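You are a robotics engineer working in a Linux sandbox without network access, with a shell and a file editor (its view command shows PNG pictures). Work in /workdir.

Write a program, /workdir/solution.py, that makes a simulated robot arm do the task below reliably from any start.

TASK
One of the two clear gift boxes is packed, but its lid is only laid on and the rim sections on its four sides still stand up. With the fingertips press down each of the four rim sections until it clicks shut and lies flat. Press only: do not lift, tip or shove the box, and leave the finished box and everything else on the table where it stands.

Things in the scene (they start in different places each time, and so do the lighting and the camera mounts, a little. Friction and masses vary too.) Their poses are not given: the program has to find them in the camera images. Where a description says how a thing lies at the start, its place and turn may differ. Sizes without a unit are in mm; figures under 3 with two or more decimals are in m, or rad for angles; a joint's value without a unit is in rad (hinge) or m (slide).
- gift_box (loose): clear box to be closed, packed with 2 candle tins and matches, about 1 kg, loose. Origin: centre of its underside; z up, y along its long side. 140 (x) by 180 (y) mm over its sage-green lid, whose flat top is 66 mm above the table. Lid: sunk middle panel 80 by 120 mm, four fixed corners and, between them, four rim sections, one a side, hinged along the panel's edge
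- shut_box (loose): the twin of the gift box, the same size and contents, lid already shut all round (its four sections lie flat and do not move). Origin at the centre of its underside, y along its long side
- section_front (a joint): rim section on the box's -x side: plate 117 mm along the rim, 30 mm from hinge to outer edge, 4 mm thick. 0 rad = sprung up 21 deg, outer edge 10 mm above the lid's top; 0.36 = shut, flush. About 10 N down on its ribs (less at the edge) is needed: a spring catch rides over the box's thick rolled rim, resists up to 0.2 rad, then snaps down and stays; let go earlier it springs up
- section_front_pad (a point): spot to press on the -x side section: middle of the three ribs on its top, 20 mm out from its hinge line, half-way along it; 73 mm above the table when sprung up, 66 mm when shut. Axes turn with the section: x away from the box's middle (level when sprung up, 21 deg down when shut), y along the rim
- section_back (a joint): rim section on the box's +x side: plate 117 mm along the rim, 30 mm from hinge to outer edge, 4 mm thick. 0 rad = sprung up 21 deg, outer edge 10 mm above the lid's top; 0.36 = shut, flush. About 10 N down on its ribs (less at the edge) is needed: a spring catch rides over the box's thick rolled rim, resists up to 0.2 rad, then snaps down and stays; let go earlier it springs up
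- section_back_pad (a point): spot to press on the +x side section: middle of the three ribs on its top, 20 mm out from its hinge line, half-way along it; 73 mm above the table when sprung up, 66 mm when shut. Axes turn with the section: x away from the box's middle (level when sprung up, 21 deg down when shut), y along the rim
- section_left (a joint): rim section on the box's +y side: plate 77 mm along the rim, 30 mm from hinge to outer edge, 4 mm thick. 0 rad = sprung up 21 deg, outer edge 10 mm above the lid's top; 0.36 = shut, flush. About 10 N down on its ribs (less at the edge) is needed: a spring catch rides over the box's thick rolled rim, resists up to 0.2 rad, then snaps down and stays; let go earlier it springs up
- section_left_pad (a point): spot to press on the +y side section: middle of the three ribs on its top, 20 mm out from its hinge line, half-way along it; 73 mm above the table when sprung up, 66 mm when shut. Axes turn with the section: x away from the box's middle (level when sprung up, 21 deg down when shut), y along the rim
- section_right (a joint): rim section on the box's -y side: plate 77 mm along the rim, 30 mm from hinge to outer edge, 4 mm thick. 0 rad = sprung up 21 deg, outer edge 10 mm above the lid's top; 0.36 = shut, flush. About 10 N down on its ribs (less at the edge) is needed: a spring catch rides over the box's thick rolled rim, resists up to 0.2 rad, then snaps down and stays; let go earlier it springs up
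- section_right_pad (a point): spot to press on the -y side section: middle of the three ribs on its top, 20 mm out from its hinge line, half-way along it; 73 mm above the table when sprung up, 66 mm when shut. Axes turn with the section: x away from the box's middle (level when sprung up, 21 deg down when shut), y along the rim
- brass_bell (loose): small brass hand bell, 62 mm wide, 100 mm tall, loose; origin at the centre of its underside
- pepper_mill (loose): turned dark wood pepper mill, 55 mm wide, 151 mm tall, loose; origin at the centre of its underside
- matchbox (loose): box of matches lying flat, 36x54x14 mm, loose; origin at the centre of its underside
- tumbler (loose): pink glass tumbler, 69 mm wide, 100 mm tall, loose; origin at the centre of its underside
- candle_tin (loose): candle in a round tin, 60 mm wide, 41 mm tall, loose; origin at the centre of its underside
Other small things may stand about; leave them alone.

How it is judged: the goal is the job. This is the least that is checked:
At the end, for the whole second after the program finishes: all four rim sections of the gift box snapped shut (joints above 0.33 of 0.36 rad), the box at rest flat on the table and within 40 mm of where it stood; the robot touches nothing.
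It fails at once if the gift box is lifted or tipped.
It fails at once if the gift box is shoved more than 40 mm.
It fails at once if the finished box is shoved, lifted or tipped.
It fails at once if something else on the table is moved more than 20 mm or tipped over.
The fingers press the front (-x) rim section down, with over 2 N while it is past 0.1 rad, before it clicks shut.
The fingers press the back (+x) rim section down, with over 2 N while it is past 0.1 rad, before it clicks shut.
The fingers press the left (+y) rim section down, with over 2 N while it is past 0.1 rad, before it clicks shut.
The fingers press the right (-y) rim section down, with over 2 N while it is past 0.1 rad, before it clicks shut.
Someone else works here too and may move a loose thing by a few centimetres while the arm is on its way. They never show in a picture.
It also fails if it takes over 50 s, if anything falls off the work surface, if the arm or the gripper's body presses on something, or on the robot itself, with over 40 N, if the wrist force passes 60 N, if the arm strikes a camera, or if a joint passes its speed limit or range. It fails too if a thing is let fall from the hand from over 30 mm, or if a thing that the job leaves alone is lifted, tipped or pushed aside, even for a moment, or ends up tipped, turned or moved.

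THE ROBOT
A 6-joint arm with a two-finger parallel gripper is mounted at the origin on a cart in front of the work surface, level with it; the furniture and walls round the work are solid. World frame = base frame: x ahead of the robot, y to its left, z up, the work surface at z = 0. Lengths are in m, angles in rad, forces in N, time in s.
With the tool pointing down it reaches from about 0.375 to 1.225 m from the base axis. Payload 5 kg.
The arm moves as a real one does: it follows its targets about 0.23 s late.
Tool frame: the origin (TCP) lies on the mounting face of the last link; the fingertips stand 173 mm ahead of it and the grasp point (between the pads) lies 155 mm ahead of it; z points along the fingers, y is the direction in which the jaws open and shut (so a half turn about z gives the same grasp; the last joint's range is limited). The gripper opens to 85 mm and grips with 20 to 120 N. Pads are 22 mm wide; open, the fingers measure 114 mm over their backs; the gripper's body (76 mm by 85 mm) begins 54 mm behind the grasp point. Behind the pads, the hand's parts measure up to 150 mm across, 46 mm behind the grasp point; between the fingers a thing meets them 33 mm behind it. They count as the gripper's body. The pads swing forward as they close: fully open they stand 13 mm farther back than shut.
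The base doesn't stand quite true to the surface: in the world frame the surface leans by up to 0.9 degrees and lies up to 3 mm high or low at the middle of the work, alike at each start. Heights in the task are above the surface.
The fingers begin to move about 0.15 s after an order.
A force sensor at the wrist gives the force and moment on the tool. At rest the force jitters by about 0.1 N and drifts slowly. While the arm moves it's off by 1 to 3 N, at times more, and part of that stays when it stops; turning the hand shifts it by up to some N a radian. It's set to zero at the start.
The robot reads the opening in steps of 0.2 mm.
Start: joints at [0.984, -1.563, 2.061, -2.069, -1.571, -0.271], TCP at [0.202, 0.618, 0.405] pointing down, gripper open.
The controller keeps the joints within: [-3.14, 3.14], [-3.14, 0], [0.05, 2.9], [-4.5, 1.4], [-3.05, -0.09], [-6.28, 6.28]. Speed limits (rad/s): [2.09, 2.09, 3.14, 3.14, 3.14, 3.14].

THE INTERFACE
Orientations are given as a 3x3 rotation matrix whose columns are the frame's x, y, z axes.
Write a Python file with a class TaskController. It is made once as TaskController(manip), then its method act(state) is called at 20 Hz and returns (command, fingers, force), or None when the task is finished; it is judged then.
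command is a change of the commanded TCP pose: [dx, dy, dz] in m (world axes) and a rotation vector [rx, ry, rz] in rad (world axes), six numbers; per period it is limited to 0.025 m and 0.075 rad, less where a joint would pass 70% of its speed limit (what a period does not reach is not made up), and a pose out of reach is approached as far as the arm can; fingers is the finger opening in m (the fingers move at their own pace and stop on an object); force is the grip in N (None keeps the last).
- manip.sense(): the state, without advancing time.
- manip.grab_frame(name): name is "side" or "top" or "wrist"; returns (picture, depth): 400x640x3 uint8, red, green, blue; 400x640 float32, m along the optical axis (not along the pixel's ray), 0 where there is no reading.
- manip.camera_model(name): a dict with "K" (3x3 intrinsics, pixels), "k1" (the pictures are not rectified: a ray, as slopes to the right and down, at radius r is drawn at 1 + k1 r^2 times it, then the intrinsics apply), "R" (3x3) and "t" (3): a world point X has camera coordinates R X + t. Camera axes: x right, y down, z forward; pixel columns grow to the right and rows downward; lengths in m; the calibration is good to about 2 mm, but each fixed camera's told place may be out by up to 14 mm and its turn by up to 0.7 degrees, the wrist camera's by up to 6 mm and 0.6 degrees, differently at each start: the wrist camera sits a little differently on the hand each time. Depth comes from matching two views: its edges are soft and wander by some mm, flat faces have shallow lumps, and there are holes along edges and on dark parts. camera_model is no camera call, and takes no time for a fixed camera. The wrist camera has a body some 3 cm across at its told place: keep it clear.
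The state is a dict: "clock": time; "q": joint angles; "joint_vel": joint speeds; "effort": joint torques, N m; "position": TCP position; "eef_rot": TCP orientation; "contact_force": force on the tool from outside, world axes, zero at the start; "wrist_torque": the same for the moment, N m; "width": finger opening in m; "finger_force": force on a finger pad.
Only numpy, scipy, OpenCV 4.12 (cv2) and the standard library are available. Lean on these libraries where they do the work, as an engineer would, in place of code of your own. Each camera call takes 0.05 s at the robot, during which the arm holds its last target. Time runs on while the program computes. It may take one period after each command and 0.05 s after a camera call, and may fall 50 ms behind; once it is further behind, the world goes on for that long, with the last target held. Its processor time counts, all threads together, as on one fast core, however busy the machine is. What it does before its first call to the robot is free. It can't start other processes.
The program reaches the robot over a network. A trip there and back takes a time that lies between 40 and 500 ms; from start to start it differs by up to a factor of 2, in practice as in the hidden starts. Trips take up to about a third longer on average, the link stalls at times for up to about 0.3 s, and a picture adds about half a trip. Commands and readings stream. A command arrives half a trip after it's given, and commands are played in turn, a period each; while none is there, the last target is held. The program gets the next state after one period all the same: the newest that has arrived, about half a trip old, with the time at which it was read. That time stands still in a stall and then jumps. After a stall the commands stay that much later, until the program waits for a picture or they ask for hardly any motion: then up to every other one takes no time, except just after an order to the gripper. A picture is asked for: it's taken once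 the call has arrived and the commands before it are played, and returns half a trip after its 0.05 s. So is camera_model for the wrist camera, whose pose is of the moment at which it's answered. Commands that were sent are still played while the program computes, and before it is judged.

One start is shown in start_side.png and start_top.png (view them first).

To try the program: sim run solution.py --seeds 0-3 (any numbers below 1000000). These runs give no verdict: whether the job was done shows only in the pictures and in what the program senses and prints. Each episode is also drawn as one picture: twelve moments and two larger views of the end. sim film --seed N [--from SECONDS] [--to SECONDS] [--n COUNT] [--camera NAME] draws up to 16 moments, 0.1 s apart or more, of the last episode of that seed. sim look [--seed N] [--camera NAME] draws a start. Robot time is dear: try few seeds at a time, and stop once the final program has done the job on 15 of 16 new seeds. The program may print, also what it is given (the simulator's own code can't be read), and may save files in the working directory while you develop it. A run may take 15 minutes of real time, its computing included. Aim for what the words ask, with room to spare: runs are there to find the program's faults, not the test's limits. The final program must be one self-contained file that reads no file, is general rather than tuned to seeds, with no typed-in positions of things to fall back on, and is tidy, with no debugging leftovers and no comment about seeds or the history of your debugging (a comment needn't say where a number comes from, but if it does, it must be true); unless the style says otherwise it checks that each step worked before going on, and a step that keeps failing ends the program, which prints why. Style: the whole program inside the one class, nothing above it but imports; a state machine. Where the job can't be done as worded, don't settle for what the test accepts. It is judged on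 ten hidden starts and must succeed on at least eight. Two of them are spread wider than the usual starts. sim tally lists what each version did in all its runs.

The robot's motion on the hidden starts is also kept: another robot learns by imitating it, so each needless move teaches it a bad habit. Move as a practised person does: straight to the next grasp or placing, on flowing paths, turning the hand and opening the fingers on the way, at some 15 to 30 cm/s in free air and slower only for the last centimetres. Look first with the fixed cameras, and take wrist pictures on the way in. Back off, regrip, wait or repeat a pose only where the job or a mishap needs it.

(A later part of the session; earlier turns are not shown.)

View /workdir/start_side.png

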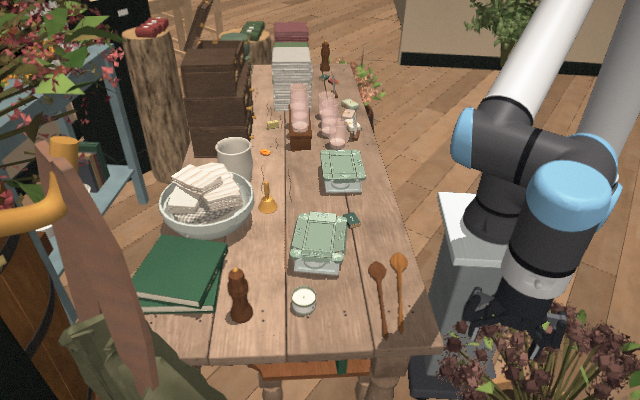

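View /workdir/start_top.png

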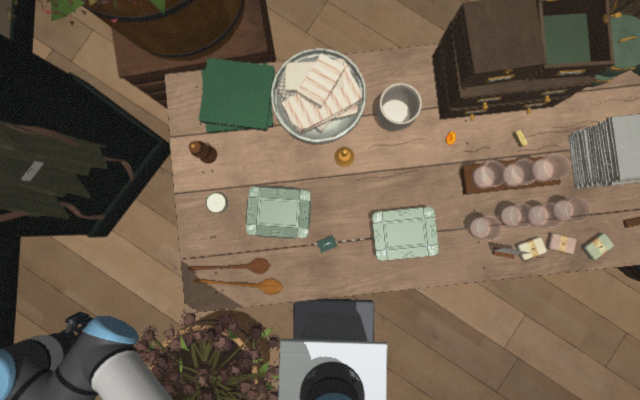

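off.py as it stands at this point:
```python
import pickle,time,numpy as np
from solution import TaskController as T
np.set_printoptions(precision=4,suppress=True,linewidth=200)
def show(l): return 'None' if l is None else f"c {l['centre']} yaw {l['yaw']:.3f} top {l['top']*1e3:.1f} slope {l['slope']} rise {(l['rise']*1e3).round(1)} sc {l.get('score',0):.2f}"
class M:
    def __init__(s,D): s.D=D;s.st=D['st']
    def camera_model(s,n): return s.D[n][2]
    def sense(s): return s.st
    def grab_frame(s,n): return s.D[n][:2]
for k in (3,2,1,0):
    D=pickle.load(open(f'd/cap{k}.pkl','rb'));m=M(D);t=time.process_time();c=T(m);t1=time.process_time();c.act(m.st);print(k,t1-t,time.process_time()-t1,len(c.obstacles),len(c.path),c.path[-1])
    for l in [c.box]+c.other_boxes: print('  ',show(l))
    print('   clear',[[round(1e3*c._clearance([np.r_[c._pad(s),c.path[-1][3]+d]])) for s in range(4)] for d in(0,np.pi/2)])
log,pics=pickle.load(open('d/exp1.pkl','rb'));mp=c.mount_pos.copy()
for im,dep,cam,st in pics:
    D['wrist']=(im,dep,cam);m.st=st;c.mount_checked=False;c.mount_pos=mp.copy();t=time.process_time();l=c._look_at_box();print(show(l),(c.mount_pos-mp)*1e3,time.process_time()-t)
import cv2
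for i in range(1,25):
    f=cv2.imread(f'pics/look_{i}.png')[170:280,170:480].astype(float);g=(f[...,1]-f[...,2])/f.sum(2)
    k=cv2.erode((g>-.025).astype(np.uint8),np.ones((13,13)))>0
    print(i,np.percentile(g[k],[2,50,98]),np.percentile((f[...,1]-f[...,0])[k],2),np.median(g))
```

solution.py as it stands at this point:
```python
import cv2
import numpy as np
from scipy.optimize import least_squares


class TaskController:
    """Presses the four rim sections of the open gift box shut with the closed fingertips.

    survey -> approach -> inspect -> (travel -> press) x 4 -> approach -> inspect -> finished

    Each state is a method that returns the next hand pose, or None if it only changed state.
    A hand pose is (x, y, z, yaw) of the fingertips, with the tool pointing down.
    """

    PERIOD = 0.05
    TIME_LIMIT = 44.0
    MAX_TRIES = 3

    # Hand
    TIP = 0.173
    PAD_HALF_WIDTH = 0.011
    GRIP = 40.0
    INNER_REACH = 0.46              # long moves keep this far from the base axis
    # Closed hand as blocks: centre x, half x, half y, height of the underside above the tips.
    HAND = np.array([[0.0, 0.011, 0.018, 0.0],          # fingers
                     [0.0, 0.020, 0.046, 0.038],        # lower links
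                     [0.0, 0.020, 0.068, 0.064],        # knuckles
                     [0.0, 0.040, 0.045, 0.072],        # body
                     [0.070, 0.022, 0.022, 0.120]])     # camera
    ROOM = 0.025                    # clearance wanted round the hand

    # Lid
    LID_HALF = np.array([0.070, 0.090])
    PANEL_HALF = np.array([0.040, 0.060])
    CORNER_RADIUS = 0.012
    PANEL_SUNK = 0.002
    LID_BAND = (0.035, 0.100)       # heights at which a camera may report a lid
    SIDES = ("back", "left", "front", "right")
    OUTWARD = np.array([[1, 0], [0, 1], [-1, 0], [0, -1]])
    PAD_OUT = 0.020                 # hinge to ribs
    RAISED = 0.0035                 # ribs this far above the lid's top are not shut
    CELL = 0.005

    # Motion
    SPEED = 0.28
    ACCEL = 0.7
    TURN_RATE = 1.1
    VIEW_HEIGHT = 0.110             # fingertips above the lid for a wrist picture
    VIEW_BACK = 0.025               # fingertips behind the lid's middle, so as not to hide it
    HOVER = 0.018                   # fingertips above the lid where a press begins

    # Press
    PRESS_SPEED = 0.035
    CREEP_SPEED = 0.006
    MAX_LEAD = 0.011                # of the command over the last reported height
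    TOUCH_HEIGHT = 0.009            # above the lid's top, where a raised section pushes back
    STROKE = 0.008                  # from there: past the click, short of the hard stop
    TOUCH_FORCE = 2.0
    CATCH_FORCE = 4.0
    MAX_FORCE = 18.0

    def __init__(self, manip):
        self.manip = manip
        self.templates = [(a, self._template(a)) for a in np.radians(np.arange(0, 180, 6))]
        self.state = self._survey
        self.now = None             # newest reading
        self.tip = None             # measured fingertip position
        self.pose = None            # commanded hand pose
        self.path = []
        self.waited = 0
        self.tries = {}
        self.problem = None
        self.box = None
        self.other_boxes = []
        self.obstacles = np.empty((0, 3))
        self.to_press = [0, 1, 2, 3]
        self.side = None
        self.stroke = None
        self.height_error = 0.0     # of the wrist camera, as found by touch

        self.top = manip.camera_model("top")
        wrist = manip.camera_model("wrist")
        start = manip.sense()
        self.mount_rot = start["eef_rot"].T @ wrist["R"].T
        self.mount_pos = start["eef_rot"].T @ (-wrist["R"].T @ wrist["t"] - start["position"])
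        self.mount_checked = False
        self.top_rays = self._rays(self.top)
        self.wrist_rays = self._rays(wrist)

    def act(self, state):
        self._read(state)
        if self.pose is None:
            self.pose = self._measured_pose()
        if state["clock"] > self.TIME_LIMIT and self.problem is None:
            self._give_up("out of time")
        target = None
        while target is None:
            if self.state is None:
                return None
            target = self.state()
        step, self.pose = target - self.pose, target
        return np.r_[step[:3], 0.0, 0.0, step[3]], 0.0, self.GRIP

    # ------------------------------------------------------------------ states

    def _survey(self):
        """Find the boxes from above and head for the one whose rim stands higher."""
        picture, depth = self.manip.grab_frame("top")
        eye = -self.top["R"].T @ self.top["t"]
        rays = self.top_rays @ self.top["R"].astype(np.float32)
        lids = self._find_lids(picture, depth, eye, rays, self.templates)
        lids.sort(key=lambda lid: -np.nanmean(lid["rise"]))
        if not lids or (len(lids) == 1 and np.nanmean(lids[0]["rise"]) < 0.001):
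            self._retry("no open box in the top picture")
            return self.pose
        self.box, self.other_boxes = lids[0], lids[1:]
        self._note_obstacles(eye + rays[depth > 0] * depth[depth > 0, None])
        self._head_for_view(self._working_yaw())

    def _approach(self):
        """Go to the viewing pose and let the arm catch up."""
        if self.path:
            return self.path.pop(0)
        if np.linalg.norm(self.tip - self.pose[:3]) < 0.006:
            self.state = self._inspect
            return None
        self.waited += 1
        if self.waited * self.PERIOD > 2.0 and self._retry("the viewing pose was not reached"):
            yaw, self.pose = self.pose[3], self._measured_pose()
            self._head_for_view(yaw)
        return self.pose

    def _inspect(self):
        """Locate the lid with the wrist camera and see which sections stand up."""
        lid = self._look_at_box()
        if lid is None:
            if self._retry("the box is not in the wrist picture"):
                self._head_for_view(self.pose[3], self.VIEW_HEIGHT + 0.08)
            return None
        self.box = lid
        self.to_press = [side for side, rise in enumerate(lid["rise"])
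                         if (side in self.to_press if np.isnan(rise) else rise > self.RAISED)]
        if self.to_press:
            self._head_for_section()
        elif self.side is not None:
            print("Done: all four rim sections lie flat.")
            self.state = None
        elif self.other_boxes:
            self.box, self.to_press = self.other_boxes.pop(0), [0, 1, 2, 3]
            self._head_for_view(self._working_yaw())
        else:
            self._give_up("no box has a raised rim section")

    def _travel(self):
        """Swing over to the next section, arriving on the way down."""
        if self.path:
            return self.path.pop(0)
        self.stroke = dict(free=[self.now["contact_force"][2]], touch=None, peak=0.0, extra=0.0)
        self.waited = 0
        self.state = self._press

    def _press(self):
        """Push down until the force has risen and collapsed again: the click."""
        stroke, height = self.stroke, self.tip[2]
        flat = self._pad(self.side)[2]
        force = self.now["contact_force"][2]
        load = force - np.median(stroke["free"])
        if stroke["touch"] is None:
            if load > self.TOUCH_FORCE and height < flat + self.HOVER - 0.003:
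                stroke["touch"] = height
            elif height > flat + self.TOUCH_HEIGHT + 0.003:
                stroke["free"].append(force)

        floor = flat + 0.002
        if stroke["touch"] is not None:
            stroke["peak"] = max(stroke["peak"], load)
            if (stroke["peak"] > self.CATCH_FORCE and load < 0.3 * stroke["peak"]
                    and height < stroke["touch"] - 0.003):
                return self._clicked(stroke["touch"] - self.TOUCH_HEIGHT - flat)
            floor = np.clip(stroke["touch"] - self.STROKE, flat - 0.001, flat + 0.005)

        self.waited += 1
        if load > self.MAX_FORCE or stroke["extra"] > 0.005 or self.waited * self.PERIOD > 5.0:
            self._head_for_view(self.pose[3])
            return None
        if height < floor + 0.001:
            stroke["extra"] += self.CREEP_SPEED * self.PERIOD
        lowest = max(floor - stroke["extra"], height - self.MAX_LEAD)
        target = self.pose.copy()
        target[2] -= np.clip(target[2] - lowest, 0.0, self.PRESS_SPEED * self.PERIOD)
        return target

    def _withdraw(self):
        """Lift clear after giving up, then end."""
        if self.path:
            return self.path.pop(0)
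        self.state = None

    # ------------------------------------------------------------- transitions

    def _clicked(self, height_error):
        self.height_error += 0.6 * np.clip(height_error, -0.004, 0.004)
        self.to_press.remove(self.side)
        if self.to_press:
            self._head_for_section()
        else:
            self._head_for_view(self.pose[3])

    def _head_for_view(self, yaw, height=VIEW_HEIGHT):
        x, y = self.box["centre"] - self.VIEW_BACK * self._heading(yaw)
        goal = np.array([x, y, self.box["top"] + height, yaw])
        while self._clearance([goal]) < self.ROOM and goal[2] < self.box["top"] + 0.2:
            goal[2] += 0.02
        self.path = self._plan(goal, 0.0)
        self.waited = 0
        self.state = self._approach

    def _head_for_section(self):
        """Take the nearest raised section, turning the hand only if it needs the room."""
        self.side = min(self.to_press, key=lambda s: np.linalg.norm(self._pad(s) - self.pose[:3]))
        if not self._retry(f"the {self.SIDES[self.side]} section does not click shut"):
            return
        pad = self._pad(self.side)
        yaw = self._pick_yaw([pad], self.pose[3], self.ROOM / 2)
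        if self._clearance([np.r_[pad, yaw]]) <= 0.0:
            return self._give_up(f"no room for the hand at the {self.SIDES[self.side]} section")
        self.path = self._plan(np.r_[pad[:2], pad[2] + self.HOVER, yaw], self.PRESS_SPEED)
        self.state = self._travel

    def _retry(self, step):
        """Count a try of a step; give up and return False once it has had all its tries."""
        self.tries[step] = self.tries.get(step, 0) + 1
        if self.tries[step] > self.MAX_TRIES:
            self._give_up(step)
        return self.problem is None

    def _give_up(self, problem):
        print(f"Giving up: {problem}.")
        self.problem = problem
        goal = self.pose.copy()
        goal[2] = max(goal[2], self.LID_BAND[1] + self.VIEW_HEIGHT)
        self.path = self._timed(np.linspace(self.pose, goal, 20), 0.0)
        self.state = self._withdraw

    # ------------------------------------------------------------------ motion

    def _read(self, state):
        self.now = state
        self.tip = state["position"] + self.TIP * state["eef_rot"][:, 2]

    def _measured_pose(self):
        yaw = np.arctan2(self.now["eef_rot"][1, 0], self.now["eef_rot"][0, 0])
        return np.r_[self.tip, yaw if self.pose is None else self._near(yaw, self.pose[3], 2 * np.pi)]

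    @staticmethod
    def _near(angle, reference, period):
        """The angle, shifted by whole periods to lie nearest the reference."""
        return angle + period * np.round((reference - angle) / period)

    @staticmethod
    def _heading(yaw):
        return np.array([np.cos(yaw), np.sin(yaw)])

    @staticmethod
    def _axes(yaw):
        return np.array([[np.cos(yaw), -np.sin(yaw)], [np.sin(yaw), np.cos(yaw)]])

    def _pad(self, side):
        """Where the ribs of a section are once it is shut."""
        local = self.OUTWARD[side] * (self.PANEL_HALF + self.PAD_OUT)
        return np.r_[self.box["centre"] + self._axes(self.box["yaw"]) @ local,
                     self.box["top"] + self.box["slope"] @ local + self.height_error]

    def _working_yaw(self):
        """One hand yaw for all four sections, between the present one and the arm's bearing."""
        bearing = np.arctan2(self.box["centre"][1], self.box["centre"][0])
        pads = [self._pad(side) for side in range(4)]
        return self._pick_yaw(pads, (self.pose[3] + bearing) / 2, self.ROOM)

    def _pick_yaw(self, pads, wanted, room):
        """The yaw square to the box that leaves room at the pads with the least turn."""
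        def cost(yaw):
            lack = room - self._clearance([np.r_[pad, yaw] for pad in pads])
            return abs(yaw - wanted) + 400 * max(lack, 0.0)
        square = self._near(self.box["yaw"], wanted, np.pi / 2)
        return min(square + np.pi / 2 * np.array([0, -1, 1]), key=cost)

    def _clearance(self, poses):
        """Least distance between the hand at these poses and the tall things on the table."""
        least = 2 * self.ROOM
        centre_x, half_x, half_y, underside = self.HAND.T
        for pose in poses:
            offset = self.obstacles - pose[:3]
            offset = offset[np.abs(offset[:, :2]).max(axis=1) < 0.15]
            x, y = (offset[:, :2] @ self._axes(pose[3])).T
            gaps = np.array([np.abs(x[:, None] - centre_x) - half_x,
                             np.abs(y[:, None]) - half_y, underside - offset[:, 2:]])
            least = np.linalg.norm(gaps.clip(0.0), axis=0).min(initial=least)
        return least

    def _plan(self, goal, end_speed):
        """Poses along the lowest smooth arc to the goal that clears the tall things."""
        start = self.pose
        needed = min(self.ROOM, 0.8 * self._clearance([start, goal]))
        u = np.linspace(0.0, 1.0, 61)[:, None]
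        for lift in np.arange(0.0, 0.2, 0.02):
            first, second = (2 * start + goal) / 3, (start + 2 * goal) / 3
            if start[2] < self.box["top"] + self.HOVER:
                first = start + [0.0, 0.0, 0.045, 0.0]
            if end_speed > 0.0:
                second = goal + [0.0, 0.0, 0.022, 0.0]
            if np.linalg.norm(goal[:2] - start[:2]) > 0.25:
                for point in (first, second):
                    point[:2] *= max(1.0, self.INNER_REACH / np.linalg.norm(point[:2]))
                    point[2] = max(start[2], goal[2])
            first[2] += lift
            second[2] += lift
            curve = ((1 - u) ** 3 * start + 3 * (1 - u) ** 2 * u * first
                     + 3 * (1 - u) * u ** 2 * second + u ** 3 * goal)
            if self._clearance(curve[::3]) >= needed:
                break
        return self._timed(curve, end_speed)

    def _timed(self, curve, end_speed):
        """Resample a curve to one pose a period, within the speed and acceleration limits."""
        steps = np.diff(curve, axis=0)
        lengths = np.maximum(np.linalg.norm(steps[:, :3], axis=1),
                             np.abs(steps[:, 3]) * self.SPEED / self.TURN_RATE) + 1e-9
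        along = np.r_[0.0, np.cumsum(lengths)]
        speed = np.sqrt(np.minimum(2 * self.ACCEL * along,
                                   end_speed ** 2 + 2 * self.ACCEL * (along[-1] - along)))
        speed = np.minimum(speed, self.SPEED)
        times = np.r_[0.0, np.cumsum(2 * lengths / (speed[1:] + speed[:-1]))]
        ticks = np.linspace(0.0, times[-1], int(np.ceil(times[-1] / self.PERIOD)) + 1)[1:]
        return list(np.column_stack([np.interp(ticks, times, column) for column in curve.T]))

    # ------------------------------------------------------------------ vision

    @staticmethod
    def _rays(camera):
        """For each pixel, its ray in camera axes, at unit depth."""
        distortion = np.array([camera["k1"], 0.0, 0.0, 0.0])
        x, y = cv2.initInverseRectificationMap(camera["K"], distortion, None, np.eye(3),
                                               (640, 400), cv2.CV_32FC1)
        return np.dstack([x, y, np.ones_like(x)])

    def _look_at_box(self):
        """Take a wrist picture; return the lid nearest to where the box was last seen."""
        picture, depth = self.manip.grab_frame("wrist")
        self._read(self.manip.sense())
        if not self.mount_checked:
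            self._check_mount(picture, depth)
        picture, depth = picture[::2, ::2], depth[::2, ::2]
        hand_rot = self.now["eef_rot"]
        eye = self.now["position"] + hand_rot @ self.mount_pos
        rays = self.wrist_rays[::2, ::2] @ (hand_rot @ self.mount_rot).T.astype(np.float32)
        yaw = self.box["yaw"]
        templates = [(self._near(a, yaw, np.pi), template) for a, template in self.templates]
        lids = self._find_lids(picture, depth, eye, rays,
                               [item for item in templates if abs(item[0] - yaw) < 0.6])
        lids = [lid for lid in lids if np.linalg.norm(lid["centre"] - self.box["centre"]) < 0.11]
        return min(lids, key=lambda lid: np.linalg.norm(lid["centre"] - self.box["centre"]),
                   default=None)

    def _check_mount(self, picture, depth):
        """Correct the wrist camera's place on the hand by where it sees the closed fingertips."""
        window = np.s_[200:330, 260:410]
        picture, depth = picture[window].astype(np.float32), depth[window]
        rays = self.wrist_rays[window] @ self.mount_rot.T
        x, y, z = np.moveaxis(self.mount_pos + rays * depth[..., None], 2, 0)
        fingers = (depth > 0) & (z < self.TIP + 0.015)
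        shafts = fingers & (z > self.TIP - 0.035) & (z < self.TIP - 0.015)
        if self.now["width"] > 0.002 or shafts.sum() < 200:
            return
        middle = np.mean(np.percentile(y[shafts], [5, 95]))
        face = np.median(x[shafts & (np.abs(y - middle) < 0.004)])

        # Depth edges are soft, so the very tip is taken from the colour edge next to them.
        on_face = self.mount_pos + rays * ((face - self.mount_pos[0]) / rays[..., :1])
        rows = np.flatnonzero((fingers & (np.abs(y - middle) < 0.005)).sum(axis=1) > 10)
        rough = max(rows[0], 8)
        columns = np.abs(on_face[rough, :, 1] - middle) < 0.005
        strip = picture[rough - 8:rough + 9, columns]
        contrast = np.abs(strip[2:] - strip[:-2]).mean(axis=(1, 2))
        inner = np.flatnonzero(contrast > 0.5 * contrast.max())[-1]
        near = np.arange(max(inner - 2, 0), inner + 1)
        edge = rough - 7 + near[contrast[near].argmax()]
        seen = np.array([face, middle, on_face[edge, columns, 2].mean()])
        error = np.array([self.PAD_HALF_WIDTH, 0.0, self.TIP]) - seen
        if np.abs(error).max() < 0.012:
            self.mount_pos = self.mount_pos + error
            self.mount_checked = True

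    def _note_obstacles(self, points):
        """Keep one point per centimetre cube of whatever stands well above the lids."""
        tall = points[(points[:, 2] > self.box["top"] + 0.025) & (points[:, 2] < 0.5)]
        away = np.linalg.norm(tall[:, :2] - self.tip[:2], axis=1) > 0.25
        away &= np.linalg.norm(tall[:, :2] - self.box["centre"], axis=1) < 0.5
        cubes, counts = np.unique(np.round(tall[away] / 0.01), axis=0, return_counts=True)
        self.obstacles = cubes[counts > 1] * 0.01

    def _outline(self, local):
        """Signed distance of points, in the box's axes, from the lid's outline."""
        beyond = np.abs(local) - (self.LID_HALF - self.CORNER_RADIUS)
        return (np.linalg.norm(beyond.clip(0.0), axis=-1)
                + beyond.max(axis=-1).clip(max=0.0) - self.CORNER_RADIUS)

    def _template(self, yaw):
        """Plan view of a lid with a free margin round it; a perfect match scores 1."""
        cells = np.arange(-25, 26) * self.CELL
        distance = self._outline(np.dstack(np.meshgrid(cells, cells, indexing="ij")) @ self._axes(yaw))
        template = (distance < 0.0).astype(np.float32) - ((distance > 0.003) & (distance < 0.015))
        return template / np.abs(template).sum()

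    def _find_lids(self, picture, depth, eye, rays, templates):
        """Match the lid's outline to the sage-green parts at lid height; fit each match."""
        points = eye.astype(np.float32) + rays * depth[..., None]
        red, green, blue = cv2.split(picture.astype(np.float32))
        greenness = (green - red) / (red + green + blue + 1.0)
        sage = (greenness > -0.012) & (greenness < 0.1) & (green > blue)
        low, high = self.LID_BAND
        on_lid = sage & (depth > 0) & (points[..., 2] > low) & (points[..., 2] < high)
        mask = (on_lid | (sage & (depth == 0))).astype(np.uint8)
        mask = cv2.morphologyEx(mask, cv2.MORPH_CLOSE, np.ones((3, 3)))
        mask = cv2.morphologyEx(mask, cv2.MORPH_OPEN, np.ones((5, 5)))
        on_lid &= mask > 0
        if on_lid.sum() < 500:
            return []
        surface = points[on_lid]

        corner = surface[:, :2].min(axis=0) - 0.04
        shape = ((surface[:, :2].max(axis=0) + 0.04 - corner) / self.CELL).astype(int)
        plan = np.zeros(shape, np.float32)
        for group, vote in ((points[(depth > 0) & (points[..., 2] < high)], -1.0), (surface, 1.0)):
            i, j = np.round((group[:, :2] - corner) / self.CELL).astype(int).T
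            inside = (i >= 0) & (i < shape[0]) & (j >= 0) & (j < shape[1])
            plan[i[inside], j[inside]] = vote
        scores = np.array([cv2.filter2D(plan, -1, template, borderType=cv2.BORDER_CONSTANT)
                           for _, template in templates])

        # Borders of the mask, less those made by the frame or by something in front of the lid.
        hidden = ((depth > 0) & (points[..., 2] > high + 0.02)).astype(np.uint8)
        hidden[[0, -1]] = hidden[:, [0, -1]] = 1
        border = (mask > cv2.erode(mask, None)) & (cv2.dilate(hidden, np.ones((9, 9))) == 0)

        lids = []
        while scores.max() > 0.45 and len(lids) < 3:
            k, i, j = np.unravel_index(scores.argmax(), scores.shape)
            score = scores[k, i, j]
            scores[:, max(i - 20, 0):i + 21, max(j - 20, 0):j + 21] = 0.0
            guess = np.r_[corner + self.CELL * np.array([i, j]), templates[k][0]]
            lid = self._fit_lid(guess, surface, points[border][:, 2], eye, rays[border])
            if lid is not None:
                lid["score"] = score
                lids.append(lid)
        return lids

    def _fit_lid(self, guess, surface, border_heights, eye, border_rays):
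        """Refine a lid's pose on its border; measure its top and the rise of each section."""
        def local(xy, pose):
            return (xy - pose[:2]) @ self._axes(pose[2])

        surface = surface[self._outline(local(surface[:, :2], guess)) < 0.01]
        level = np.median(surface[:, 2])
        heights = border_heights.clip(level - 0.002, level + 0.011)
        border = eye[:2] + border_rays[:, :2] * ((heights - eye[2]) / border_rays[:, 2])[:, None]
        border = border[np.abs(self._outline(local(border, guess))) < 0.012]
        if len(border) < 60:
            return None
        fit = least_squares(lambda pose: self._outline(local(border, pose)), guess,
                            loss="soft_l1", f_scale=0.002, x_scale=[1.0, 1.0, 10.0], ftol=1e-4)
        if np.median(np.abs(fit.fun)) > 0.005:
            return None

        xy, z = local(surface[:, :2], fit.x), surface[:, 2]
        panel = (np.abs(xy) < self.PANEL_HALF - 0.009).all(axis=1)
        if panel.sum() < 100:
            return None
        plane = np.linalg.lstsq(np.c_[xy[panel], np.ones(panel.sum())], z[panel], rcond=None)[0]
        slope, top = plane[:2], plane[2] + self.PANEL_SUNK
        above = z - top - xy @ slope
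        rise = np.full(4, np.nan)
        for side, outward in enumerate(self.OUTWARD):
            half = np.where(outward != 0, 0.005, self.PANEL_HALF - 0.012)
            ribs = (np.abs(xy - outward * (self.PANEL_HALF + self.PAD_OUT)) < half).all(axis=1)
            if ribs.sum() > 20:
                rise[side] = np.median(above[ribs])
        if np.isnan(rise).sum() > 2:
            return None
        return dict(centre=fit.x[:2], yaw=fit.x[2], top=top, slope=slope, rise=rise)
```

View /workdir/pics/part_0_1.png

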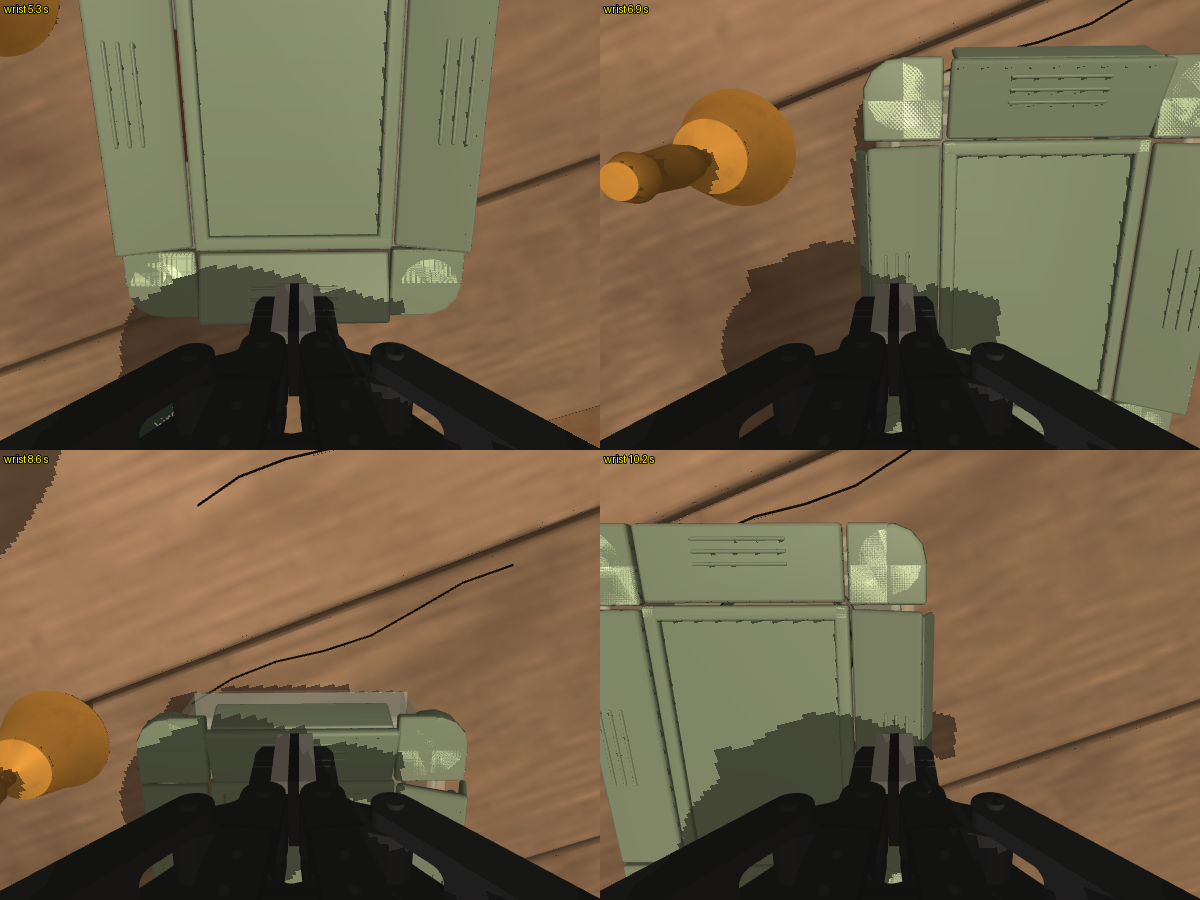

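```bash
cd /workdir; python3 - <<'E'
s=open('solution.py').read()
def rep(a,b):
    global s
    assert s.count(a)==1,a
    s=s.replace(a,b)
rep("""    PAD_HALF_WIDTH = 0.011
""","""    SEEN_TIP = np.array([0.011, 0.0, 0.1705])   # pads' front edge as pictured, in tool axes
""")
rep("error = np.array([self.PAD_HALF_WIDTH, 0.0, self.TIP]) - seen","error = self.SEEN_TIP - seen")
rep("""    VIEW_BACK = 0.025               # fingertips behind the lid's middle, so as not to hide it
""","""    VIEW_BACK = 0.012               # fingertips behind and beside the lid's middle,
    VIEW_ASIDE = 0.045              # so that they hide none of its sections
""")
rep("""        x, y = self.box["centre"] - self.VIEW_BACK * self._heading(yaw)
""","""        axes = self._axes(yaw)
        aside = np.copysign(self.VIEW_ASIDE, (self.pose[:2] - self.box["centre"]) @ axes[:, 1])
        x, y = self.box["centre"] + axes @ [-self.VIEW_BACK, aside]
""")
rep("""    @staticmethod
    def _heading(yaw):
        return np.array([np.cos(yaw), np.sin(yaw)])

""","")
rep("u = np.linspace(0.0, 1.0, 61)[:, None]","u = np.linspace(0.0, 1.0, 401)[:, None]")
rep("curve[::3]","curve[::20]")
rep("np.linspace(self.pose, goal, 20)","np.linspace(self.pose, goal, 100)")
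rep("lowest = max(floor - stroke[\"extra\"], height - self.MAX_LEAD)","lowest = max(floor - stroke[\"extra\"], min(height, flat + self.HOVER) - self.MAX_LEAD)")
rep("""        self._note_obstacles(eye + rays[depth > 0] * depth[depth > 0, None])
""","""        points = eye + rays[depth > 0] * depth[depth > 0, None]
        self._note_obstacles(points[np.linalg.norm(points[:, :2] - self.tip[:2], axis=1) > 0.25])
""")
a=s.index("    def _look_at_box");b=s.index("    def _check_mount")
s=s[:a]+'''    def _wrist_view(self):
        """Take a wrist picture; return it at half size with depth, eye point and world rays."""
        before = self.now
        picture, depth = self.manip.grab_frame("wrist")
        self._read(self.manip.sense())
        if not self.mount_checked:
            self._check_mount(picture, depth)
        # The picture was taken between the two readings, while the arm came to rest.
        position, rot = (0.4 * before[key] + 0.6 * self.now[key] for key in ("position", "eef_rot"))
        rays = self.wrist_rays[::2, ::2] @ (rot @ self.mount_rot).T.astype(np.float32)
        return picture[::2, ::2], depth[::2, ::2], position + rot @ self.mount_pos, rays

    def _look_at_box(self):
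        """Update the box and its surroundings from a wrist picture; False if it is not seen."""
        picture, depth, eye, rays = self._wrist_view()
        last = self.box
        templates = [(self._near(a, last["yaw"], np.pi), template) for a, template in self.templates]
        templates = [item for item in templates if abs(item[0] - last["yaw"]) < 0.6]
        lids = self._find_lids(picture, depth, eye, rays, templates)
        moves = [np.linalg.norm(lid["centre"] - last["centre"]) for lid in lids]
        if not lids or min(moves) > 0.11:
            return False
        self.box = lids[np.argmin(moves)]

        # A small difference is the top camera's error, which the obstacles share.
        self.obstacles[:, 2] += self.box["top"] - last["top"]
        if min(moves) < 0.025:
            self.obstacles[:, :2] += self.box["centre"] - last["centre"]
        points = eye + rays * depth[..., None]
        hand = ((depth > 0) & (points[..., 2] > self.tip[2] - 0.01)).astype(np.uint8)
        self._note_obstacles(points[(depth > 0) & (cv2.dilate(hand, np.ones((17, 17))) == 0)])
        return True

'''+s[b:]
rep("""        lid = self._look_at_box()
        if lid is None:
""","""        if not self._look_at_box():
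""")
rep("""        self.box = lid
        self.to_press = [side for side, rise in enumerate(lid["rise"])
""","""        self.to_press = [side for side, rise in enumerate(self.box["rise"])
""")
a=s.index("    def _note_obstacles");b=s.index("    def _outline")
s=s[:a]+'''    def _note_obstacles(self, points):
        """Keep one point per centimetre cube of whatever stands well above the lid, beside it."""
        tall = points[(points[:, 2] > self.box["top"] + 0.025) & (points[:, 2] < 0.5)]
        gap = self._outline((tall[:, :2] - self.box["centre"]) @ self._axes(self.box["yaw"]))
        cubes, counts = np.unique(np.round(tall[(gap > 0.005) & (gap < 0.45)] / 0.01),
                                  axis=0, return_counts=True)
        self.obstacles = np.vstack([self.obstacles, cubes[counts > 1] * 0.01])

'''+s[b:]
rep("""        corner = surface[:, :2].min(axis=0) - 0.04
""","""        # Plan at lid height: +1 where there is lid, -1 where the camera sees past, else unknown.
        past = (depth > 0) & (mask == 0) & (points[..., 2] < high) & (rays[..., 2] < -0.1)
        free = self._at_height(eye, rays[past], np.median(surface[:, 2]))
        corner = surface[:, :2].min(axis=0) - 0.04
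""")
rep("((points[(depth > 0) & (points[..., 2] < high)], -1.0), (surface, 1.0))","((free, -1.0), (surface[:, :2], 1.0))")
rep("np.round((group[:, :2] - corner)","np.round((group - corner)")
rep("""        heights = border_heights.clip(level - 0.002, level + 0.011)
        border = eye[:2] + border_rays[:, :2] * ((heights - eye[2]) / border_rays[:, 2])[:, None]
""","""        border = self._at_height(eye, border_rays, border_heights.clip(level - 0.002, level + 0.011))
""")
rep("""    def _wrist_view(self):""","""    @staticmethod
    def _at_height(eye, rays, height):
        \"\"\"Where, in plan, the rays pass this height.\"\"\"
        return eye[:2] + rays[:, :2] * ((height - eye[2]) / rays[:, 2])[:, None]

    def _wrist_view(self):""")
open('solution.py','w').write(s)
w=open('wrap.txt').read()
a=w.index("        l=super()._look_at_box()");b=w.index("    def _clicked")
w=w[:a]+"""        last=s.box;n=len(s.obstacles);r=super()._look_at_box();l=s.box if r else None
        print('%.2f wrist'%s.now['clock'],_show(l),'mount',((s.mount_pos-s.mp)*1e3).round(1),'moved',((s.box['centre']-last['centre'])*1e3).round(1),'obs+',len(s.obstacles)-n);return r
"""+w[b:]
open('wrap.txt','w').write(w)
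o=open('off.py').read().split("import cv2")[0].replace("l=c._look_at_box();","c._read(st);n=len(c.obstacles);l=c._look_at_box() and c.box;print(len(c.obstacles)-n,end=' ');")
open('off.py','w').write(o)
E
python3 off.py; cat solution.py wrap.txt > dbg.py; sim run dbg.py --seeds 4-9
```

```text
3 0.1519700209999999 0.36649263499999996 2975 60 [ 0.5378 -0.037   0.1648 -0.2093]
   c [ 0.5402 -0.0835] yaw 1.361 top 54.8 slope [-0.0573 -0.0124] rise [6.2 4.4 1.4 1.5] sc 0.94
   c [0.5566 0.2627] yaw 2.974 top 60.8 slope [0.0459 0.0238] rise [-10.5  -6.9  -3.3  -3.6] sc 0.92
   clear [[50, 50, 50, 50], [50, 50, 50, 50]]
2 0.1454886900000001 0.33002170600000014 881 45 [0.578  0.2477 0.1856 0.5496]
   c [0.6118 0.2156] yaw 2.120 top 75.6 slope [-0.0371 -0.0344] rise [ 5.7 10.8  7.   3.1] sc 0.93
   c [ 0.5596 -0.1663] yaw 2.451 top 74.0 slope [ 0.0473 -0.0203] rise [-4.1  4.1 -0.6 -7.5] sc 0.94
   clear [[50, 50, 50, 30], [50, 50, 50, 36]]
1 0.136683981 0.3398079009999999 3683 72 [ 0.5129 -0.2185  0.1753  0.2236]
   c [ 0.5345 -0.2597] yaw 1.794 top 65.3 slope [-0.0239  0.0751] rise [ 5.3  0.6  3.5 13.6] sc 0.93
   c [0.5073 0.1548] yaw 2.448 top 64.7 slope [-0.0173  0.0537] rise [ -1.7 -10.7  -0.4  -2.4] sc 0.92
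   clear [[50, 50, 48, 50], [50, 50, 50, 50]]
0 0.13767733699999996 0.3175725119999999 1241 48 [0.5243 0.1527 0.1783 0.8283]
   c [0.5655 0.1311] yaw 2.399 top 68.3 slope [0.0421 0.0227] rise [ 5.8  5.3 10.1  5.6] sc 0.94
   c [ 0.5778 -0.1743] yaw 0.189 top 68.8 slope [0.0072 0.0234] rise [-4.5 -6.5 -0.3 -3.3] sc 0.96
   clear [[50, 50, 50, 50], [50, 50, 50, 50]]
36 c [0.5594 0.1317] yaw 2.417 top 66.5 slope [ 0.0016 -0.0114] rise [7.7 8.3 8.9 8.6] sc 0.89 [ 3.0652 -0.4132  4.5954] 0.05075252000000008
0 c [0.5592 0.1321] yaw 2.423 top 66.4 slope [-0.0001 -0.0122] rise [7.9 8.1 8.6 8.4] sc 0.83 [ 3.287  -0.615   4.1147] 0.05009242899999977
0 c [0.5583 0.133 ] yaw 2.414 top 65.7 slope [ 0.0004 -0.0117] rise [8.3 8.1 nan 8.5] sc 0.71 [ 3.1137 -0.568   4.4902] 0.04988205399999979
0 c [0.5609 0.1312] yaw 2.411 top 66.6 slope [ 0.0011 -0.0122] rise [0.3 8.2 8.7 8.5] sc 0.81 [ 3.245  -0.4598  4.2058] 0.04952473500000032
seed 4: ran (12.36 s, 0.23 s of it while the program computed)
  peaks (forces smoothed over 0.04 s; joint_speed as a share of its limit): {'wrist_N': 7.96, 'joint_speed': 0.26}
  printed:
    top c [564.3 132.3] yaw 0.617 top 56.4 slope [-0.03  -0.003] rise [5.2 6.2 3.3 7.6] sc 0.92
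    top c [ 526.9 -210.5] yaw 2.661 top 54.9 slope [ 0.011 -0.009] rise [-1.7 -3.1  2.1 -6.3] sc 0.93
    3.18 wrist c [574.6 129.7] yaw 0.653 top 66.0 slope [0.001 0.001] rise [8.6 8.4 7.8 8.2] sc 0.84 mount [-0.5  1.3 -3.1] moved [10.4 -2.6] obs+ 0
    4.83 click left err 1.8 (tot 1.8) peak 7.6 at +4.3 extra 0.0 clear 50 yaw 0.65
    6.43 click back err 1.0 (tot 2.0) peak 6.5 at +4.2 extra 0.0 clear 50 yaw 0.65
    8.13 click right err -1.8 (tot -0.1) peak 7.3 at +2.4 extra 0.0 clear 50 yaw 0.65
    9.73 click front err -0.5 (tot 0.1) peak 7.6 at +3.7 extra 0.0 clear 50 yaw 0.65
    11.04 wrist c [572.6 126.7] yaw 0.642 top 66.3 slope [-0.001  0.002] rise [0.6 0.5 0.5 0.4] sc 0.83 mount [-0.5  1.3 -3.1] moved [-2.1 -3. ] obs+ 43
    Done: all four rim sections lie flat.
    log 8
seed 5: ran (12.12 s, 0.23 s of it while the program computed)
  peaks (forces smoothed over 0.04 s; joint_speed as a share of its limit): {'wrist_N': 8.03, 'joint_speed': 0.24}
  printed:
    top c [541.2 226.1] yaw 2.110 top 65.1 slope [-0.026 -0.021] rise [5.7 3.  4.7 3.9] sc 0.93
    top c [ 513.5 -202.3] yaw 2.527 top 63.9 slope [ 0.084 -0.063] rise [-7.3 -1.2 -2.6 -5.9] sc 0.95
    2.93 wrist c [540.5 229. ] yaw 2.108 top 66.9 slope [0.003 0.   ] rise [8.4 7.7 8.2 8.6] sc 0.76 mount [-3.6 -0.4 -1.4] moved [-0.7  2.9] obs+ 0
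    4.48 click back err 0.9 (tot 0.9) peak 8.4 at +4.0 extra 0.0 clear 50 yaw 0.54
    6.13 click left err -0.5 (tot 0.0) peak 7.9 at +2.7 extra 0.0 clear 50 yaw 0.54
    7.78 click front err -0.5 (tot -0.2) peak 7.4 at +3.0 extra 0.0 clear 50 yaw 0.54
    9.38 click right err 1.0 (tot 1.0) peak 6.3 at +4.3 extra 0.0 clear 44 yaw 0.54
    10.79 wrist c [540.2 227.2] yaw 2.135 top 66.8 slope [-0.005 -0.001] rise [0.6 0.8 0.1 0.6] sc 0.80 mount [-3.6 -0.4 -1.4] moved [-0.3 -1.8] obs+ 0
    Done: all four rim sections lie flat.
    log 9
seed 6: ran (11.79 s, 0.23 s of it while the program computed)
  peaks (forces smoothed over 0.04 s; joint_speed as a share of its limit): {'wrist_N': 8.17, 'joint_speed': 0.22}
  printed:
    top c [549.  288.6] yaw 1.914 top 71.8 slope [ 0.017 -0.05 ] rise [0.  8.2 6.1 0.3] sc 0.93
    top c [ 614.3 -199.7] yaw 2.554 top 73.1 slope [-0.001 -0.023] rise [ -5.8  -2.   -4.3 -13.8] sc 0.93
    2.87 wrist c [552.1 297.4] yaw 1.916 top 66.2 slope [0.004 0.001] rise [8.4 7.9 7.9 8.4] sc 0.80 mount [ 0.7 -1.1  5.4] moved [3.1 8.8] obs+ 0
    4.42 click back err 1.1 (tot 1.1) peak 7.6 at +4.1 extra 0.0 clear 50 yaw 0.35
    5.97 click left err 0.3 (tot 1.0) peak 7.7 at +4.0 extra 0.0 clear 50 yaw 0.35
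    7.57 click front err -0.8 (tot 0.0) peak 8.2 at +3.5 extra 0.0 clear 50 yaw 0.35
    9.12 click right err 1.9 (tot 2.3) peak 6.0 at +4.5 extra 0.0 clear 34 yaw 0.35
    10.46 wrist c [552.5 295.9] yaw 1.918 top 66.4 slope [0.007 0.002] rise [0.2 0.2 0.6 0.7] sc 0.81 mount [ 0.7 -1.1  5.4] moved [ 0.4 -1.5] obs+ 0
    Done: all four rim sections lie flat.
    log 7
seed 7: ran (13.58 s, 0.24 s of it while the program computed)
  peaks (forces smoothed over 0.04 s; joint_speed as a share of its limit): {'wrist_N': 7.44, 'joint_speed': 0.33}
  printed:
    top c [ 454.9 -196. ] yaw 2.821 top 72.2 slope [-0.018  0.027] rise [3.2 6.4 5.2 9.7] sc 0.94
    top c [583.9 230.3] yaw 0.093 top 77.1 slope [-0.01   0.024] rise [-0.1 -3.6 -1.8 -4.5] sc 0.96
    4.25 wrist c [ 450.7 -195.8] yaw 2.845 top 65.1 slope [ 0.002 -0.003] rise [7.9 8.  8.4 8.5] sc 0.86 mount [0.3 2.8 3.6] moved [-4.2  0.2] obs+ 0
    5.80 click right err 1.5 (tot 1.5) peak 7.2 at +4.3 extra 0.0 clear 50 yaw -0.30
    7.40 click back err -0.6 (tot 0.3) peak 7.0 at +3.6 extra 0.0 clear 50 yaw -0.30
    9.05 click left err -0.4 (tot 0.1) peak 7.0 at +3.0 extra 0.0 clear 50 yaw -0.30
    10.65 click front err 1.0 (tot 1.3) peak 6.8 at +4.1 extra 0.0 clear 50 yaw -0.30
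    12.25 wrist c [ 448.1 -196. ] yaw 2.847 top 64.4 slope [ 0.005 -0.002] rise [0.5 0.4 0.6 0.6] sc 0.86 mount [0.3 2.8 3.6] moved [-2.6 -0.2] obs+ 12
    Done: all four rim sections lie flat.
    log 10
seed 8: ran (11.92 s, 0.23 s of it while the program computed)
  peaks (forces smoothed over 0.04 s; joint_speed as a share of its limit): {'wrist_N': 7.62, 'joint_speed': 0.25}
  printed:
    top c [515.6 279.8] yaw 3.051 top 66.0 slope [ 0.032 -0.04 ] rise [8.6 9.2 9.7 1.8] sc 0.93
    top c [ 551.1 -200.2] yaw 2.488 top 68.0 slope [-0.075 -0.029] rise [-4.1 -0.8 -9.4 -7.7] sc 0.95
    2.86 wrist c [513.5 286.9] yaw 3.063 top 66.8 slope [-0.009  0.002] rise [8.5 8.1 7.9 8.3] sc 0.80 mount [2.1 3.  2.3] moved [-2.1  7.1] obs+ 0
    4.36 click back err 1.1 (tot 1.1) peak 7.3 at +3.9 extra 0.0 clear 50 yaw 1.49
    6.01 click left err -1.2 (tot -0.5) peak 6.8 at +2.3 extra 0.0 clear 50 yaw 1.49
    7.65 click front err -0.8 (tot -0.9) peak 6.8 at +2.6 extra 0.0 clear 50 yaw 1.49
    9.20 click right err 0.6 (tot -0.0) peak 7.5 at +4.5 extra 0.0 clear 50 yaw 1.49
    10.59 wrist c [515.  286.7] yaw 3.074 top 66.9 slope [-0.008  0.001] rise [0.3 0.5 0.4 0.4] sc 0.83 mount [2.1 3.  2.3] moved [ 1.5 -0.2] obs+ 0
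    Done: all four rim sections lie flat.
    log 11
seed 9: ran (13.42 s, 0.23 s of it while the program computed)
  peaks (forces smoothed over 0.04 s; joint_speed as a share of its limit): {'wrist_N': 7.61, 'joint_speed': 0.33}
  printed:
    top c [ 498.8 -260.4] yaw 1.212 top 61.9 slope [0.089 0.001] rise [0.8 5.6 8.8 3.2] sc 0.94
    top c [626.3 161.7] yaw 0.367 top 60.8 slope [-0.086 -0.054] rise [ 6.7  2.6 -3.5 -1.6] sc 0.94
    4.45 wrist c [ 488.2 -266.6] yaw 1.228 top 65.5 slope [ 0.004 -0.007] rise [8.5 7.5 8.1 8.9] sc 0.78 mount [ 0.3 -1.   3.6] moved [-10.6  -6.3] obs+ 0
    5.95 click back err 0.9 (tot 0.9) peak 6.9 at +3.9 extra 0.0 clear 50 yaw -0.34
    7.55 click right err 0.3 (tot 0.9) peak 6.6 at +3.6 extra 0.0 clear 50 yaw -0.34
    9.20 click front err -1.1 (tot -0.4) peak 7.0 at +2.5 extra 0.0 clear 50 yaw -0.34
    10.75 click left err 0.3 (tot 0.3) peak 7.3 at +4.0 extra 0.0 clear 50 yaw -0.34
    12.09 wrist c [ 486.3 -267.3] yaw 1.225 top 65.6 slope [ 0.003 -0.006] rise [0.3 0.3 0.6 0.6] sc 0.83 mount [ 0.3 -1.   3.6] moved [-1.9 -0.7] obs+ 0
    Done: all four rim sections lie flat.
    log 12
seed 4 drawn, picture: /workdir/pics/film_13_4.png
seed 5 drawn, picture: /workdir/pics/film_13_5.png
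seed 6 drawn, picture: /workdir/pics/film_13_6.png
seed 7 drawn, picture: /workdir/pics/film_13_7.png
seed 8 drawn, picture: /workdir/pics/film_13_8.png
seed 9 drawn, picture: /workdir/pics/film_13_9.png
6 run
```

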